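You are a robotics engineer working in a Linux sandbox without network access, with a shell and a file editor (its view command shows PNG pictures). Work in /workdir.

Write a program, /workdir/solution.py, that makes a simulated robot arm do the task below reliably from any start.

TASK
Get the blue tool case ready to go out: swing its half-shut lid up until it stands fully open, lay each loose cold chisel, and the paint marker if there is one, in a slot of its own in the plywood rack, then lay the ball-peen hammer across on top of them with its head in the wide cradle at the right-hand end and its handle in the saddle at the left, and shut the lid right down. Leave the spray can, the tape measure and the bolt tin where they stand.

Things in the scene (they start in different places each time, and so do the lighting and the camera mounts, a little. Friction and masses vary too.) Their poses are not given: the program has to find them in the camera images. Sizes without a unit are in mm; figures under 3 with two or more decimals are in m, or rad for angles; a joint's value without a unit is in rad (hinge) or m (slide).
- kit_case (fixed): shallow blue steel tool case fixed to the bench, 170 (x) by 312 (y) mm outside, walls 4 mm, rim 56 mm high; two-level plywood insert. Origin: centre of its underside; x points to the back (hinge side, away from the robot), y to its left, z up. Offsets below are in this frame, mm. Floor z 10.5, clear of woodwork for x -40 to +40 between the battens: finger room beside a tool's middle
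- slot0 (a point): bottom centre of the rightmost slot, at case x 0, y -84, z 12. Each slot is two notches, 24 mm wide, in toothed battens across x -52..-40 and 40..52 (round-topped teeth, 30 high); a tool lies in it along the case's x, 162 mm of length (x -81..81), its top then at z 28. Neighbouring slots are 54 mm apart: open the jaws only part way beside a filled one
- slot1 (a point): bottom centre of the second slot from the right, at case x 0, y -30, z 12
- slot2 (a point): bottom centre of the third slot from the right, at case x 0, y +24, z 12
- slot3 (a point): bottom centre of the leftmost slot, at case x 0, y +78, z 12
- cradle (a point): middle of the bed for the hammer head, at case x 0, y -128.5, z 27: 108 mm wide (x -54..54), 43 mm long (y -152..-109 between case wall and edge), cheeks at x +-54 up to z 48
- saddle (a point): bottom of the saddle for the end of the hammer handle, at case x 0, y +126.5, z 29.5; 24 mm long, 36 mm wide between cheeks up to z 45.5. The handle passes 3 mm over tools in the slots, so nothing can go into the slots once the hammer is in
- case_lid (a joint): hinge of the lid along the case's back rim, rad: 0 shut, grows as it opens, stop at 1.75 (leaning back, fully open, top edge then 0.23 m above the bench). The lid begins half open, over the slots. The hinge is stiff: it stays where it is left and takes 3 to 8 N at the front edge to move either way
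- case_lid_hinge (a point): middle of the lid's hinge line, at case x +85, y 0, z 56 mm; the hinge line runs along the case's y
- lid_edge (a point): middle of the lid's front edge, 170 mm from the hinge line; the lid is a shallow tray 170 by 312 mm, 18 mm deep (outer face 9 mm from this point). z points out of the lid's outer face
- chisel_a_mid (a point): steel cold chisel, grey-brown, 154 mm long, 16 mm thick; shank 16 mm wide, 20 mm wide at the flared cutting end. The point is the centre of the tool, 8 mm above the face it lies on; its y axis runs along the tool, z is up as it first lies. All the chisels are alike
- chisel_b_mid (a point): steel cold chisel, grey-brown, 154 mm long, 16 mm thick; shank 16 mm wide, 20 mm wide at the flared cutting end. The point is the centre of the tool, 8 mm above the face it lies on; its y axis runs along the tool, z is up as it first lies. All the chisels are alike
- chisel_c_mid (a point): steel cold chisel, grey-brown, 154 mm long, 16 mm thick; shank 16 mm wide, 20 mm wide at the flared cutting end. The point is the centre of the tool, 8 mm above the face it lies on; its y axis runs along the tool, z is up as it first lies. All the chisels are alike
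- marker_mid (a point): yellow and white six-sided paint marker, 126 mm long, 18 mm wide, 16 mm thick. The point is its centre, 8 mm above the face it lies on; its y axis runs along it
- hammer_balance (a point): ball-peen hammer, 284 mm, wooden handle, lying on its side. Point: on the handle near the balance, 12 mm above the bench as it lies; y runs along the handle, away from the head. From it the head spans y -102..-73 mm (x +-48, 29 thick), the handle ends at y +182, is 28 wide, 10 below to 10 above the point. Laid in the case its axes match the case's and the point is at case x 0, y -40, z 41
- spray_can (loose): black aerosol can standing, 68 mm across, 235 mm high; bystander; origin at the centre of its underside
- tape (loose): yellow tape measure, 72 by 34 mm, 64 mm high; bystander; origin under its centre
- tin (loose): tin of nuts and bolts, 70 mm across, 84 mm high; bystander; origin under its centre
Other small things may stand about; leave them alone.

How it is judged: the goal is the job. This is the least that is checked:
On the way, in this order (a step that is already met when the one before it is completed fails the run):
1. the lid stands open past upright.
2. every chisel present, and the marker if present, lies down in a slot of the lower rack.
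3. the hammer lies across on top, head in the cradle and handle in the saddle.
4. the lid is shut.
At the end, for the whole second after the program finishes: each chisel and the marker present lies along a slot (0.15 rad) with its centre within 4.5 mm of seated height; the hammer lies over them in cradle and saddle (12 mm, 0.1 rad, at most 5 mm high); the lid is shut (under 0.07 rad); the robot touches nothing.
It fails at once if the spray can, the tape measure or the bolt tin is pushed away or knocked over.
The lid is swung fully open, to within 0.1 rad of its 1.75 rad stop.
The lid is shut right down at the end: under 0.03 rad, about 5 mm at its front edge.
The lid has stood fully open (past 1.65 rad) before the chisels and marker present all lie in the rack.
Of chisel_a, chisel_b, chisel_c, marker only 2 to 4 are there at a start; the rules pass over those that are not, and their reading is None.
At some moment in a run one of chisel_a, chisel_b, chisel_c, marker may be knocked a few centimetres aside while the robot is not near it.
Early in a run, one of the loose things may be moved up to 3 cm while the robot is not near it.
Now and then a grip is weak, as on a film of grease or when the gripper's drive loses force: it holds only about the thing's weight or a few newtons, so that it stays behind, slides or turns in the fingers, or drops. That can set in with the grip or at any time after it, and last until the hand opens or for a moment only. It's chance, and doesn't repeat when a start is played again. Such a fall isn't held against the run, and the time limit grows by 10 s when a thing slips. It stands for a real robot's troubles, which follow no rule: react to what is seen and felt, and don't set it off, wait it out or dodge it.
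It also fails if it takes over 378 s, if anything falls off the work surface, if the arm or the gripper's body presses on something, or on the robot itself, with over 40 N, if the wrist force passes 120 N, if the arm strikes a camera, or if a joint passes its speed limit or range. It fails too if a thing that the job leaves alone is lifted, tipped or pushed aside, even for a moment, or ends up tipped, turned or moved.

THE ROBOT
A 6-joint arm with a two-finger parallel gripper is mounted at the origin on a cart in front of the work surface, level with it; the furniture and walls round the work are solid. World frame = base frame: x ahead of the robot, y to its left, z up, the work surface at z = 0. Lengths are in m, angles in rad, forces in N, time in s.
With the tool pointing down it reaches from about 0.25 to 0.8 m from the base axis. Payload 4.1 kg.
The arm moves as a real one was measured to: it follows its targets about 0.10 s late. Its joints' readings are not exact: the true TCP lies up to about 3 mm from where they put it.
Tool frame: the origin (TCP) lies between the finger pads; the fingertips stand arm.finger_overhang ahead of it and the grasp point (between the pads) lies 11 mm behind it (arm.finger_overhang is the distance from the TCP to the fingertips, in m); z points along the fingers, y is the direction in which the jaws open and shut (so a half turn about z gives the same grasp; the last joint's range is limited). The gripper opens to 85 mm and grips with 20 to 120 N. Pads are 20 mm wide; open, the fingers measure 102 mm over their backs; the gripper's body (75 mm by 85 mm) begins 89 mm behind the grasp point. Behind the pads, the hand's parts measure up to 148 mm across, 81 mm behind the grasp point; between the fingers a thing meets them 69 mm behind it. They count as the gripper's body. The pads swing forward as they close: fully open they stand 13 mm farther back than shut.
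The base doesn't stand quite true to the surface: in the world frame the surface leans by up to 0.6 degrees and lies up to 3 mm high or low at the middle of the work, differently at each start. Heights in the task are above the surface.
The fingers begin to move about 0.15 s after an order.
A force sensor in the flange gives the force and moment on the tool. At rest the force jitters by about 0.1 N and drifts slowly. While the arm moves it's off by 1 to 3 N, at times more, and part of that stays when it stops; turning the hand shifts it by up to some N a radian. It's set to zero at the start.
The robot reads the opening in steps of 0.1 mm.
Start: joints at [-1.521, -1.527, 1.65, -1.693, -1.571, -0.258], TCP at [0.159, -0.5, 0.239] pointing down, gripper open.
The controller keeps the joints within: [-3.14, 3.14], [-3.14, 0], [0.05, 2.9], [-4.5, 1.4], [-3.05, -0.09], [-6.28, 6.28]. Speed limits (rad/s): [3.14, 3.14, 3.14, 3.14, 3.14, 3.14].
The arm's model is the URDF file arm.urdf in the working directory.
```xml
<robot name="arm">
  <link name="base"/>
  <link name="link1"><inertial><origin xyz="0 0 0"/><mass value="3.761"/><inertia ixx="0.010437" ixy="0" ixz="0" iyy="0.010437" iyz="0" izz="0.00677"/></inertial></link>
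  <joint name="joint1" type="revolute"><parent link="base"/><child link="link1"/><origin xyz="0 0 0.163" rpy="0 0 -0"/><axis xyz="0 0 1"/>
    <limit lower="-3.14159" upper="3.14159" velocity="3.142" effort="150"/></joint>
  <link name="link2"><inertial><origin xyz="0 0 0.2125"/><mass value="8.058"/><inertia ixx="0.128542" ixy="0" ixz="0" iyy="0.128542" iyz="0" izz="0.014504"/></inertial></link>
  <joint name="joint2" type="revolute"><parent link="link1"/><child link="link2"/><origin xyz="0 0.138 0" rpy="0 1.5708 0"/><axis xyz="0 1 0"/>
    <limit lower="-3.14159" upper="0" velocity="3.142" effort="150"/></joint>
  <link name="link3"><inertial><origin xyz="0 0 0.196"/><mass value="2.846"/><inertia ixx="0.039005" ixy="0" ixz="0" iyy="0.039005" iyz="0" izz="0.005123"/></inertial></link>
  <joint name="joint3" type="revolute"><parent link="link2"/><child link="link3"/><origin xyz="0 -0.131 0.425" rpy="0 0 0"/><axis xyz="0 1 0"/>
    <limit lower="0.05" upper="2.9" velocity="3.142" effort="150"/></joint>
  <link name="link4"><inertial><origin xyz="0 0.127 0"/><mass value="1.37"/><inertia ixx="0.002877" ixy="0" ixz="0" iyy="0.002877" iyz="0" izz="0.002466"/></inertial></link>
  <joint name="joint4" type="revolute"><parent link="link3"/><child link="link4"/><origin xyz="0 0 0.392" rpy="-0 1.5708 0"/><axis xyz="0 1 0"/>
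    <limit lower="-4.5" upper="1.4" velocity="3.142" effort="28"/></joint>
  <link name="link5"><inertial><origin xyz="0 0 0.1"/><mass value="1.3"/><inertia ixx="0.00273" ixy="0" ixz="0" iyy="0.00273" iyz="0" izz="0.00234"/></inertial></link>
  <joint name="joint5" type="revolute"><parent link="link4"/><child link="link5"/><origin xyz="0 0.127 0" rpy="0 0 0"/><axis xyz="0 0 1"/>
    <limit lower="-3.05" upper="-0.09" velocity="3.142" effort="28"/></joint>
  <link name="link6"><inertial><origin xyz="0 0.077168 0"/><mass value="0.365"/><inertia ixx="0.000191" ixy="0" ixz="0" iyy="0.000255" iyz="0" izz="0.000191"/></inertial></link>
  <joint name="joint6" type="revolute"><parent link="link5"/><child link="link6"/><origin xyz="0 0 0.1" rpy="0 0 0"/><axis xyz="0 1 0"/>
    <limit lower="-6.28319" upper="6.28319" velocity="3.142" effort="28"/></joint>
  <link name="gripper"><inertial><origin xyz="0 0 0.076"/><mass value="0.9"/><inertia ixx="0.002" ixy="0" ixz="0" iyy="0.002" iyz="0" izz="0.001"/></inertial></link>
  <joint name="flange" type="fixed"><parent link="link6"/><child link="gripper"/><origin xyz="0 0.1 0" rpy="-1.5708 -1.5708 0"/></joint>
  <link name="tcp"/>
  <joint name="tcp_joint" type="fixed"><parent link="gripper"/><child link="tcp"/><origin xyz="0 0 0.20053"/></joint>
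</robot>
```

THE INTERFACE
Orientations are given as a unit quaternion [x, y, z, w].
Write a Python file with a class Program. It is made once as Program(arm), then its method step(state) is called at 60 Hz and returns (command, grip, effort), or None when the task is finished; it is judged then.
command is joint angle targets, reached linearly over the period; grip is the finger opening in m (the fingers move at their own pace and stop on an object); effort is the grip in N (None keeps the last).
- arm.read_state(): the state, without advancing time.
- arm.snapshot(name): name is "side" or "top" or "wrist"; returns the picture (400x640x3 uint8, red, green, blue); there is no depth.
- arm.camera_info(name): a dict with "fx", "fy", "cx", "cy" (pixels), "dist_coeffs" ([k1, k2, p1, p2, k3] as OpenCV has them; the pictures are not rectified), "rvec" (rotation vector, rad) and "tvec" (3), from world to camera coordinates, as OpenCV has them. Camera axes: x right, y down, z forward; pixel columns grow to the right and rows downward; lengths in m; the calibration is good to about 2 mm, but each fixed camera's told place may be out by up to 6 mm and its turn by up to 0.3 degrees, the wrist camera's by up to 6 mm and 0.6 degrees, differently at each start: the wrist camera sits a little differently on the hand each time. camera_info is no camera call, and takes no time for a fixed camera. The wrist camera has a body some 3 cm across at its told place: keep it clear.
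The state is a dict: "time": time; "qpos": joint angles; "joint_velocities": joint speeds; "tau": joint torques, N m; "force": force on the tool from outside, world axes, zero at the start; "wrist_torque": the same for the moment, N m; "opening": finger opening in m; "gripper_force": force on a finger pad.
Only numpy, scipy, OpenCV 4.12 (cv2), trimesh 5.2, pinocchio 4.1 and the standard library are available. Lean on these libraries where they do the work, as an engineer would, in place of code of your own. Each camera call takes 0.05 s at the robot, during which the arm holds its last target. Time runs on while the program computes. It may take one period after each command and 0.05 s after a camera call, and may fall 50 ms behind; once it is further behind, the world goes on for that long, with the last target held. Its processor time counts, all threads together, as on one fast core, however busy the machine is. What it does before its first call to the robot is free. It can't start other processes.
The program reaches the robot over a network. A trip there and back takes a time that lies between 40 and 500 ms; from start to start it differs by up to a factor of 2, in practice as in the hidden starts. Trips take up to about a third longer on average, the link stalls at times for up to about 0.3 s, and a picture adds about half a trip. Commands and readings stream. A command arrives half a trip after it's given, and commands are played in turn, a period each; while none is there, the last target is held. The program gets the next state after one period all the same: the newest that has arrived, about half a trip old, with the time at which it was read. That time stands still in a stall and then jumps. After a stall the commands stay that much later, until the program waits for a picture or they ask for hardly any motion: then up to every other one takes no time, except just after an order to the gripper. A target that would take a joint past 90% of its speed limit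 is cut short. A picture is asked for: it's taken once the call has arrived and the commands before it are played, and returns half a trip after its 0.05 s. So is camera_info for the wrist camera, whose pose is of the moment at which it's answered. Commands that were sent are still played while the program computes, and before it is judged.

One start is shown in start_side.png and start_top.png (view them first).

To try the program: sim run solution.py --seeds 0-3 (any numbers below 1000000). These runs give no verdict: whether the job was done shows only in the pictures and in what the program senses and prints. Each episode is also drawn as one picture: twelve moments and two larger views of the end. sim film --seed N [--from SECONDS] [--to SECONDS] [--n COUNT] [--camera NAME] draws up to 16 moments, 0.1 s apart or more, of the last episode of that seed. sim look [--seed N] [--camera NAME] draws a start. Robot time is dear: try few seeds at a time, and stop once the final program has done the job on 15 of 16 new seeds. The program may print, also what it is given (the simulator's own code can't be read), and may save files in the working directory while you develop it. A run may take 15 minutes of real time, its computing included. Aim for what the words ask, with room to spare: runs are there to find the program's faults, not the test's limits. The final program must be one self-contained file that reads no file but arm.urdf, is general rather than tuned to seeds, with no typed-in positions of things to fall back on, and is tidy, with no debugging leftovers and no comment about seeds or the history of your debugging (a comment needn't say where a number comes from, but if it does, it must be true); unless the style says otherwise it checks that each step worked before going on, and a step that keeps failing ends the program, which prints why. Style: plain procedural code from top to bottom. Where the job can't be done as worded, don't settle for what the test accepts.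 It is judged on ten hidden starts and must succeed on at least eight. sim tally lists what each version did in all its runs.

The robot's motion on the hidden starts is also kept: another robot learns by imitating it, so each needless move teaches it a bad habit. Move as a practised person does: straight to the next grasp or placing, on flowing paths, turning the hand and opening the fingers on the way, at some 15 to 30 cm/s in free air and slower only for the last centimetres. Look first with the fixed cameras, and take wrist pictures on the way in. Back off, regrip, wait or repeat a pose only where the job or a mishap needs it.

View /workdir/start_side.png

View /workdir/start_top.png

```bash
cd /workdir; ls -la; sim --help; sim run --help; sim look --help; sim film --help; nproc; python3 -V
```

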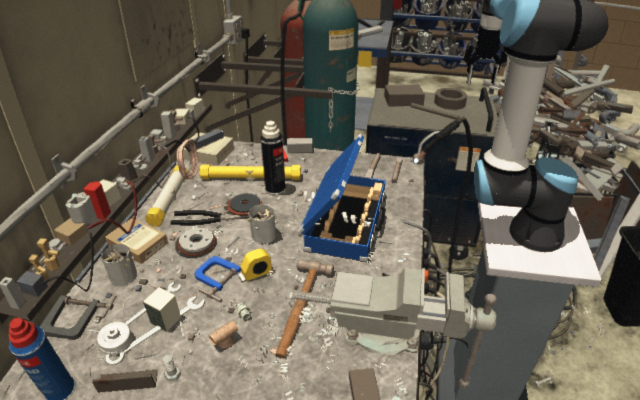

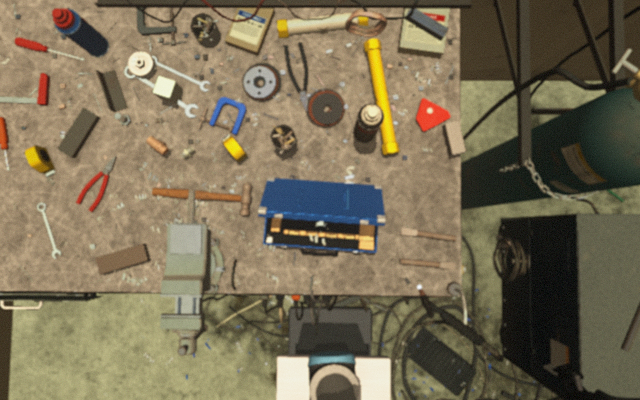

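```text
total 884
drwxr-xr-x  3 agent agent   4096 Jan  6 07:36 .
drwxr-xr-x 23 root  root    4096 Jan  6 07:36 ..
-rw-r--r--  1 agent agent   2854 Jan  1  1970 arm.urdf
drwxr-xr-x  2 agent agent   4096 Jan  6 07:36 pics
-rw-r--r--  1 agent agent 429618 Jan  1  1970 start_side.png
-rw-r--r--  1 agent agent 458632 Jan  1  1970 start_top.png
usage: sim [-h] {run,look,film,tally} ...

positional arguments:
  {run,look,film,tally}

options:
  -h, --help            show this help message and exit
usage: sim run [-h] [--seeds SEEDS] [--film] program

positional arguments:
  program

options:
  -h, --help     show this help message and exit
  --seeds SEEDS
  --film
usage: sim look [-h] [--seed SEED] [--camera CAMERA]

options:
  -h, --help       show this help message and exit
  --seed SEED
  --camera CAMERA
usage: sim film [-h] [--seed SEED] [--from START] [--to STOP] [--n N]
                [--camera CAMERA]

options:
  -h, --help       show this help message and exit
  --seed SEED
  --from START
  --to STOP
  --n N
  --camera CAMERA
4
Python 3.13.15
```

```bash
cd /workdir; for s in 0 1 2 3 4 5; do sim look --seed $s; done; ls -la pics; sim tally; python3 -c "import matplotlib; print(1)"; python3 -c "import PIL; print(2)"; pip list 2>/dev/null
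```

```text
picture: /workdir/pics/look_1.png
picture: /workdir/pics/look_2.png
picture: /workdir/pics/look_3.png
picture: /workdir/pics/look_4.png
picture: /workdir/pics/look_5.png
picture: /workdir/pics/look_6.png
total 2544
drwxr-xr-x 2 agent agent   4096 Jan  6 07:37 .
drwxr-xr-x 3 agent agent   4096 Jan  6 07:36 ..
-rw-r--r-- 1 agent agent 424357 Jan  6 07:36 look_1.png
-rw-r--r-- 1 agent agent 431513 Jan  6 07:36 look_2.png
-rw-r--r-- 1 agent agent 434138 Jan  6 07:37 look_3.png
-rw-r--r-- 1 agent agent 430323 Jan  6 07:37 look_4.png
-rw-r--r-- 1 agent agent 426180 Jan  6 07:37 look_5.png
-rw-r--r-- 1 agent agent 438243 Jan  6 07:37 look_6.png
no runs yet
2
Traceback (most recent call last):
  File "<string>", line 1, in <module>
    import matplotlib; print(1)
    ^^^^^^^^^^^^^^^^^
ModuleNotFoundError: No module named 'matplotlib'
```

```bash
cd /workdir; mkdir -p dev; for s in 0 1 2 3 4 5 6 7 8 9 10 11; do f=$(sim look --seed $s --camera top | awk '{print $2}'); cp $f dev/top_$s.png; done; sim look --seed 0 --camera wrist
python3 -c "
import cv2,numpy as np
im=[cv2.imread(f'dev/top_{s}.png') for s in range(12)]
print(im[0].shape)
cv2.imwrite('dev/m.png',np.vstack([np.hstack(im[i*3:i*3+3]) for i in range(4)]))
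im=[cv2.imread(f'pics/look_{s}.png') for s in range(1,7)]
cv2.imwrite('dev/m2.png',np.vstack([np.hstack(im[i*3:i*3+3]) for i in range(2)]))
"
```

View /workdir/dev/m.png

View /workdir/dev/m2.png

```text
picture: /workdir/pics/look_19.png
(400, 640, 3)
```

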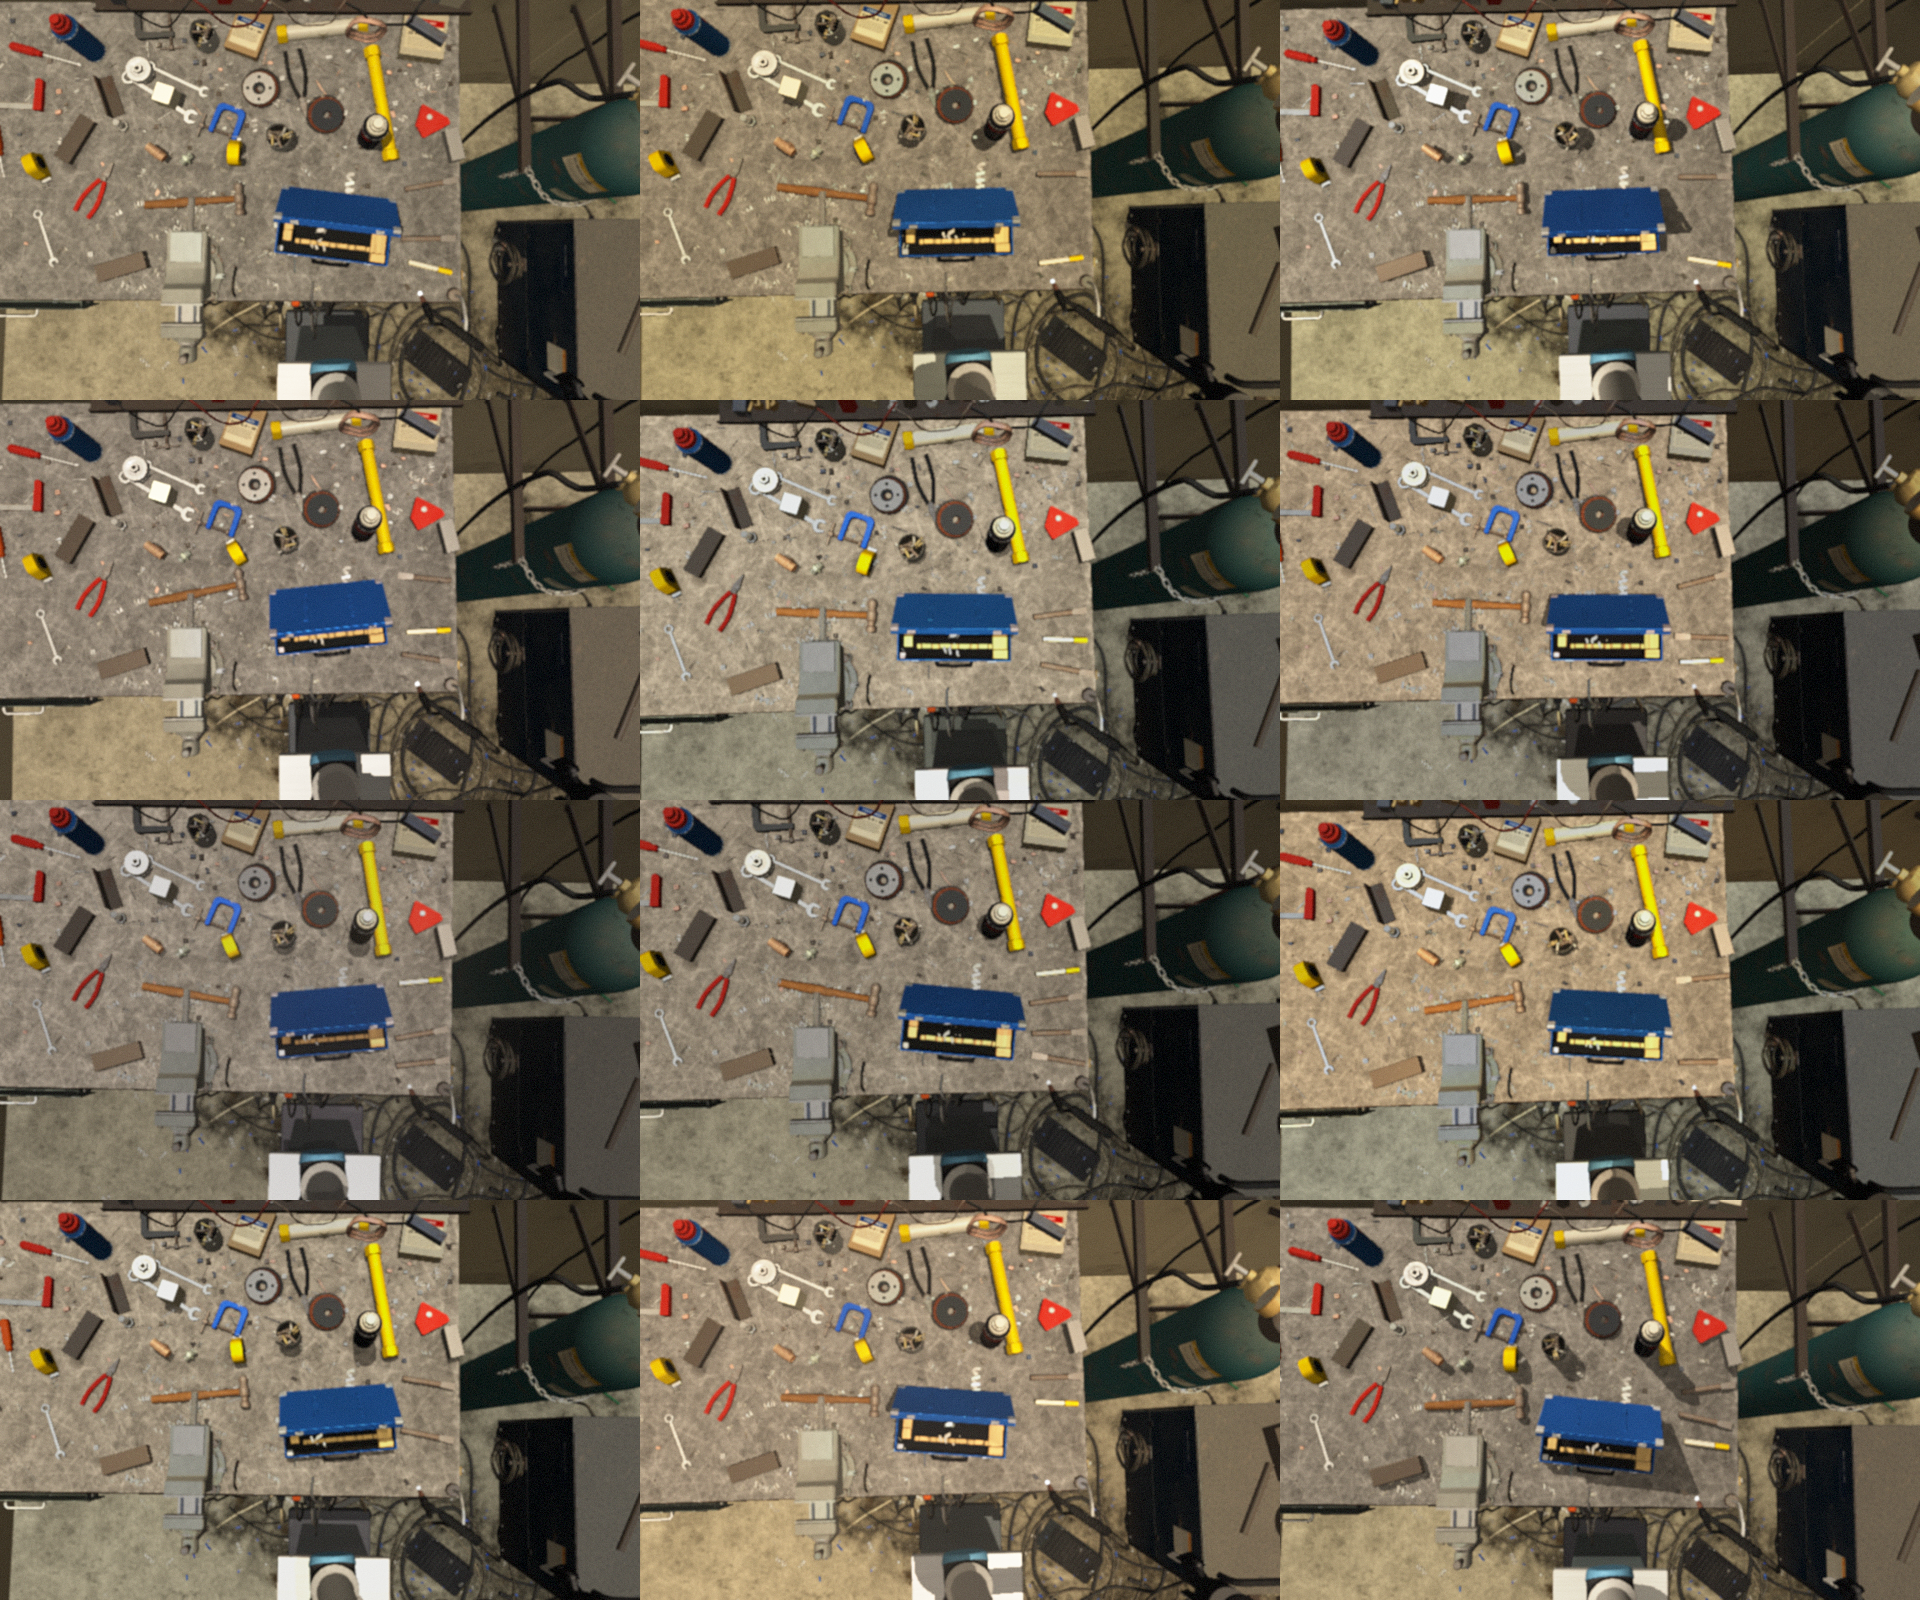

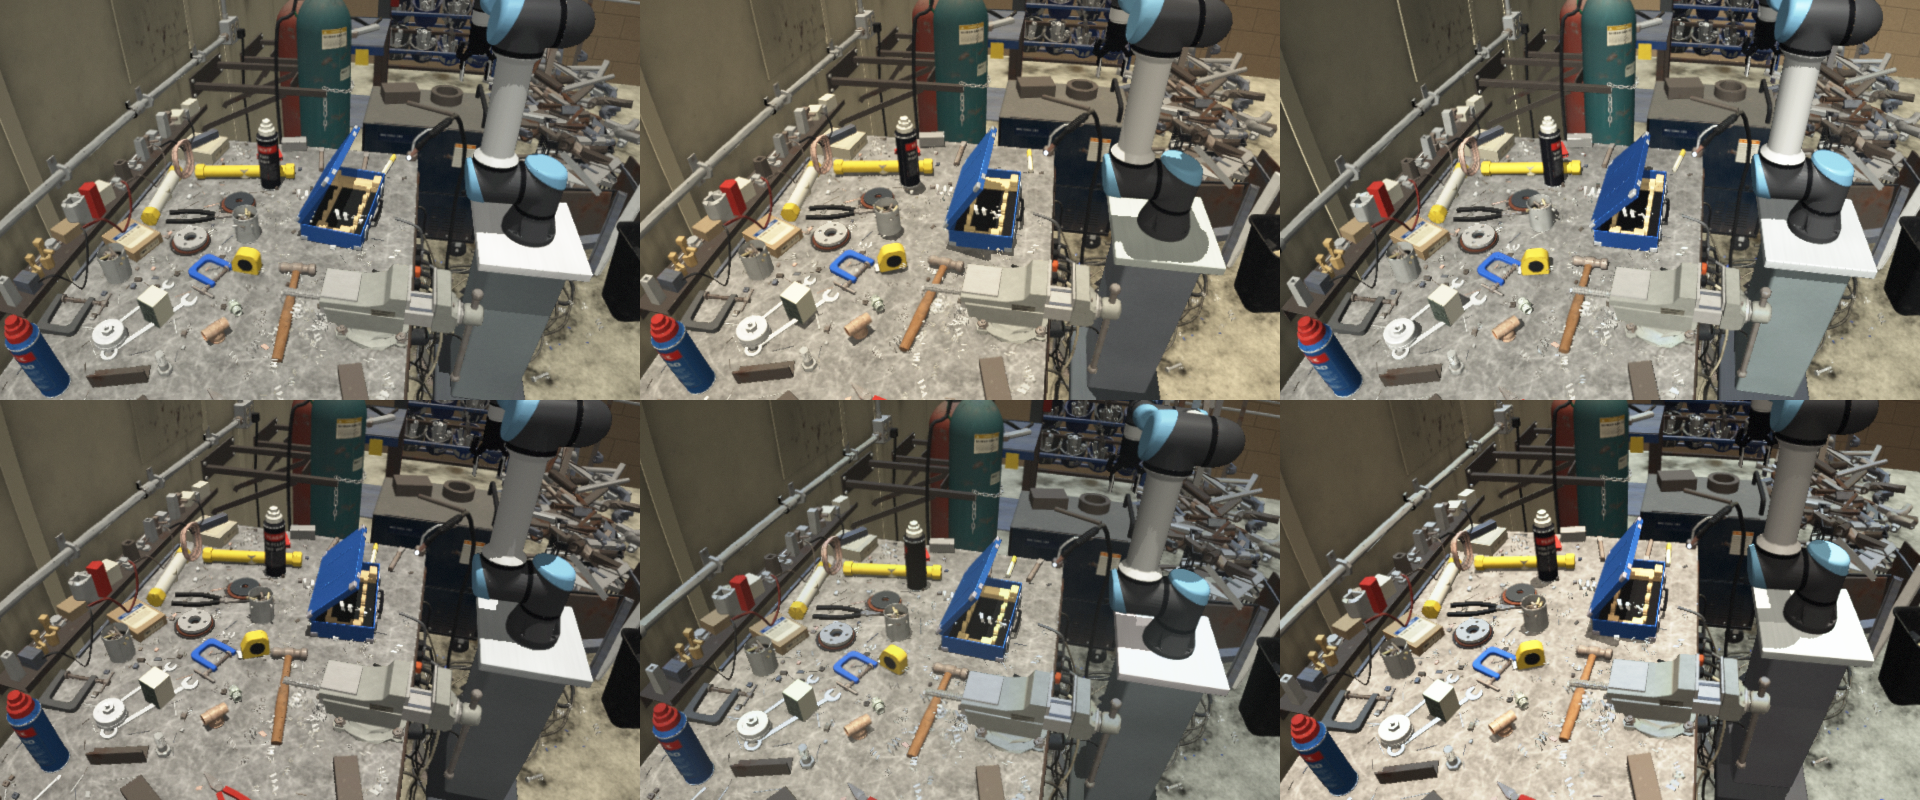

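```bash
cd /workdir; cat > dev/probe0.py <<'E'
import numpy as np, cv2, pickle, time, os
import pinocchio as pin
class Program:
    def __init__(s, arm):
        s.arm=arm
        print([a for a in dir(arm) if not a.startswith('_')], arm.finger_overhang)
        s.g=s.run()
    def run(s):
        a=s.arm
        st=a.read_state(); print(st)
        d={'st':st}
        for n in ('top','side','wrist'):
            d[n]=(a.snapshot(n),a.camera_info(n)); print(n,d[n][1], a.read_state()['time'])
        d['top2']=a.snapshot('top')
        pickle.dump(d,open('dev/p0_%d.pkl'%len([f for f in os.listdir('dev') if f.startswith('p0_')]),'wb'))
        for i in range(10):
            st2=yield st['qpos'],0.085,40
            print(st2['time'])
    def step(s,st):
        try: return s.g.send(st if s.g.gi_frame.f_lasti>2 else None)
        except StopIteration: return None
E
sed -i 's/s.g=s.run()/s.g=s.run(); s.first=True/; s/try: return s.g.send.*/f=s.first; s.first=False\n        try: return s.g.send(None if f else st)/' dev/probe0.py; time sim run dev/probe0.py --seeds 0-1
```

View /workdir/pics/look_19.png

```text
seed 0: ran (2.7 s)
  peaks (forces smoothed over 0.04 s; joint_speed as a share of its limit): {'wrist_N': 0.03, 'joint_speed': 0.0}
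  printed:
    ['Unreachable', 'camera_info', 'finger_overhang', 'read_state', 'snapshot'] 0.008
    {'time': 0.0, 'qpos': array([-1.521108, -1.527108,  1.649616, -1.6932  , -1.5708  , -0.25812 ]), 'joint_velocities': array([ 0.00033049, -0.00042394, -0.00099743, -0.00020403, -0.00080791,
           -0.00014671]), 'tau': array([-7.93301038e-02, -2.45164847e+01, -2.29800444e+01, -2.52808445e+00,
            1.85955631e-03,  3.95683166e-03]), 'force': array([0., 0., 0.]), 'wrist_torque': array([-4.09593247e-05, -5.76310784e-04,  3.48616387e-04]), 'gripper_force': 0.0, 'opening': 0.08536}
    top {'fx': 481.56874967551255, 'fy': 481.56874967551255, 'cx': 314.8599856458546, 'cy': 199.88623047130852, 'dist_coeffs': array([0.01151761, 0.        , 0.        , 0.        , 0.        ]), 'rvec': array([ 2.19625883, -2.19058796,  0.05167495]), 'tvec': array([0.0553089 , 0.61420757, 1.35496369])} 0.175
    side {'fx': 463.0830384315496, 'fy': 463.0830384315496, 'cx': 322.62685883450695, 'cy': 192.77585770748186, 'dist_coeffs': array([-0.12312462,  0.        ,  0.        ,  0.        ,  0.        ]), 'rvec': array([ 0.25107859, -2.70601233,  1.37286774]), 'tvec': array([0.58685661, 0.10190147, 1.29897082])} 0.45
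    wrist {'fx': 422.99338271173696, 'fy': 422.99338271173696, 'cx': 317.7617010981598, 'cy': 203.83028359751327, 'dist_coeffs': array([-0.07490887,  0.        ,  0.        ,  0.        ,  0.        ]), 'rvec': array([-0.47015236,  3.0326319 ,  0.42521516]), 'tvec': array([0.01930202, 0.46895258, 0.56983798])} 0.8333
    1.1167
    1.1333
    1.1333
    1.1417
    1.1583
    1.175
    1.2083
    1.2333
    1.25
    1.2667
seed 1: ran (2.96 s)
  peaks (forces smoothed over 0.04 s; joint_speed as a share of its limit): {'wrist_N': 0.02, 'joint_speed': 0.0}
  printed:
    ['Unreachable', 'camera_info', 'finger_overhang', 'read_state', 'snapshot'] 0.008
    {'time': 0.0, 'qpos': array([-1.521096, -1.527096,  1.649604, -1.6932  , -1.5708  , -0.258096]), 'joint_velocities': array([-0.00025109,  0.00031939, -0.00106893,  0.00044165,  0.00107605,
            0.00064421]), 'tau': array([ 2.24013511e-01, -2.47631970e+01, -2.29504219e+01, -2.51673689e+00,
            2.68412907e-02,  9.19555813e-03]), 'force': array([0., 0., 0.]), 'wrist_torque': array([0.00667977, 0.00445292, 0.00251701]), 'gripper_force': 0.0, 'opening': 0.08536}
    top {'fx': 481.56874967551255, 'fy': 481.56874967551255, 'cx': 314.8599856458546, 'cy': 199.88623047130852, 'dist_coeffs': array([0.01151761, 0.        , 0.        , 0.        , 0.        ]), 'rvec': array([ 2.19412813, -2.23666345,  0.02830445]), 'tvec': array([0.0502631 , 0.57939102, 1.36770195])} 0.2
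    side {'fx': 463.0830384315496, 'fy': 463.0830384315496, 'cx': 322.62685883450695, 'cy': 192.77585770748186, 'dist_coeffs': array([-0.12312462,  0.        ,  0.        ,  0.        ,  0.        ]), 'rvec': array([ 0.23933303, -2.73254948,  1.36936417]), 'tvec': array([0.58370475, 0.09697157, 1.32681566])} 0.5167
    wrist {'fx': 422.99338271173696, 'fy': 422.99338271173696, 'cx': 317.7617010981598, 'cy': 203.83028359751327, 'dist_coeffs': array([-0.07490887,  0.        ,  0.        ,  0.        ,  0.        ]), 'rvec': array([-0.47015214,  3.03263179,  0.4252151 ]), 'tvec': array([0.01930729, 0.46895372, 0.56983574])} 0.9917
    1.2917
    1.3083
    1.35
    1.3667
    1.3833
    1.4
    1.4167
    1.425
    1.4417
    1.4583
seed 0 drawn, picture: /workdir/pics/film_2_0.png
seed 1 drawn, picture: /workdir/pics/film_2_1.png
2 run

real	0m13.257s
user	0m0.028s
sys	0m0.004s
```

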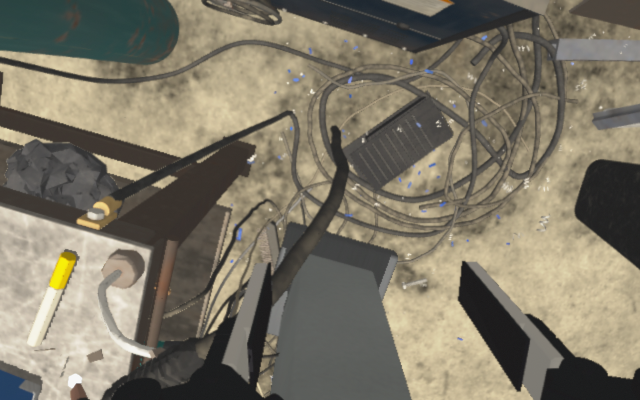

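```bash
cd /workdir; cat > dev/lib.py <<'E'
import numpy as np, cv2, pickle, pinocchio as pin
np.set_printoptions(precision=4,suppress=True,linewidth=160)
M=pin.buildModelFromUrdf('/workdir/arm.urdf'); D=M.createData(); F=M.getFrameId('tcp')
def fk(q):
    pin.framesForwardKinematics(M,D,np.array(q)); return D.oMf[F].homogeneous.copy()
def camT(c):
    T=np.eye(4); T[:3,:3]=cv2.Rodrigues(np.array(c['rvec']))[0]; T[:3,3]=c['tvec']; return np.linalg.inv(T)
def K(c): return np.array([[c['fx'],0,c['cx']],[0,c['fy'],c['cy']],[0,0,1]])
def proj(c,P): return cv2.projectPoints(np.array(P,float).reshape(-1,3),np.array(c['rvec']),np.array(c['tvec']),K(c),np.array(c['dist_coeffs']))[0][:,0]
def ray(c,uv):
    n=cv2.undistortPoints(np.array(uv,float).reshape(-1,1,2),K(c),np.array(c['dist_coeffs']))[:,0]
    T=camT(c); return T[:3,3], np.c_[n,np.ones(len(n))]@T[:3,:3].T
def back(c,uv,z):
    o,d=ray(c,uv); return o+d*((z-o[2])/d[:,2])[:,None]
def tri(*a):
    A=np.zeros((3,3));b=np.zeros(3)
    for c,uv in a:
        o,d=ray(c,uv); d=d[0]/np.linalg.norm(d); P=np.eye(3)-np.outer(d,d); A+=P;b+=P@o
    return np.linalg.solve(A,b)
def ortho(im,c,x0,x1,y0,y1,z,res):
    xs=np.arange(x1,x0,-res); ys=np.arange(y1,y0,-res)
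    X,Y=np.meshgrid(xs,ys,indexing='ij'); uv=proj(c,np.stack([X,Y,X*0+z],-1)).reshape(*X.shape,2).astype(np.float32)
    return cv2.remap(im,uv[...,0],uv[...,1],cv2.INTER_CUBIC)
def save(n,im): cv2.imwrite('/workdir/dev/'+n,im[...,::-1] if im.ndim==3 else im)
E
cd dev; python3 -c "
from lib import *
d=pickle.load(open('p0_0.pkl','rb'))
T=fk(d['st']['qpos']); print(T)
for n in ('top','side','wrist'): print(n,camT(d[n][1]))
print(np.linalg.inv(T)@camT(d['wrist'][1]))
o=ortho(*d['top'],0.2,0.9,-0.45,0.65,0,0.0007)
for x in np.arange(.2,.9,.1): cv2.putText(o,'%.1f'%x,(0,int((0.9-x)/.0007)),0,.5,(0,255,0))
for y in np.arange(-.4,.65,.1): cv2.putText(o,'|%.1f'%y,(int((0.65-y)/.0007),20),0,.5,(0,255,0))
save('o.png',o)
save('s.png',cv2.resize(d['side'][0][100:380,220:520],None,fx=4,fy=4,interpolation=cv2.INTER_CUBIC))
print((d['top'][0].astype(float)-d['top2']).std())
"
```

View /workdir/dev/o.png

View /workdir/dev/s.png

```text
[[ 0.303  -0.953  -0.      0.159 ]
 [-0.953  -0.303   0.0001 -0.5003]
 [-0.0001 -0.     -1.      0.2391]
 [ 0.      0.      0.      1.    ]]
top [[ 0.0027 -0.9987  0.0512  0.5438]
 [-1.     -0.0025  0.0042  0.0511]
 [-0.0041 -0.0512 -0.9987  1.3849]
 [ 0.      0.      0.      1.    ]]
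side [[-0.9817 -0.1026  0.1602  0.3786]
 [-0.1898  0.5808 -0.7916  1.0805]
 [-0.0118 -0.8076 -0.5896  0.8551]
 [ 0.      0.      0.      1.    ]]
wrist [[-0.953  -0.291  -0.0841  0.2028]
 [-0.3029  0.9163  0.262  -0.5731]
 [ 0.0008  0.2751 -0.9614  0.4188]
 [ 0.      0.      0.      1.    ]]
[[-0.0001 -0.9614 -0.275   0.0826]
 [ 1.     -0.0003  0.0008 -0.0196]
 [-0.0009 -0.275   0.9614 -0.1797]
 [ 0.      0.      0.      1.    ]]
4.373981171353144
```

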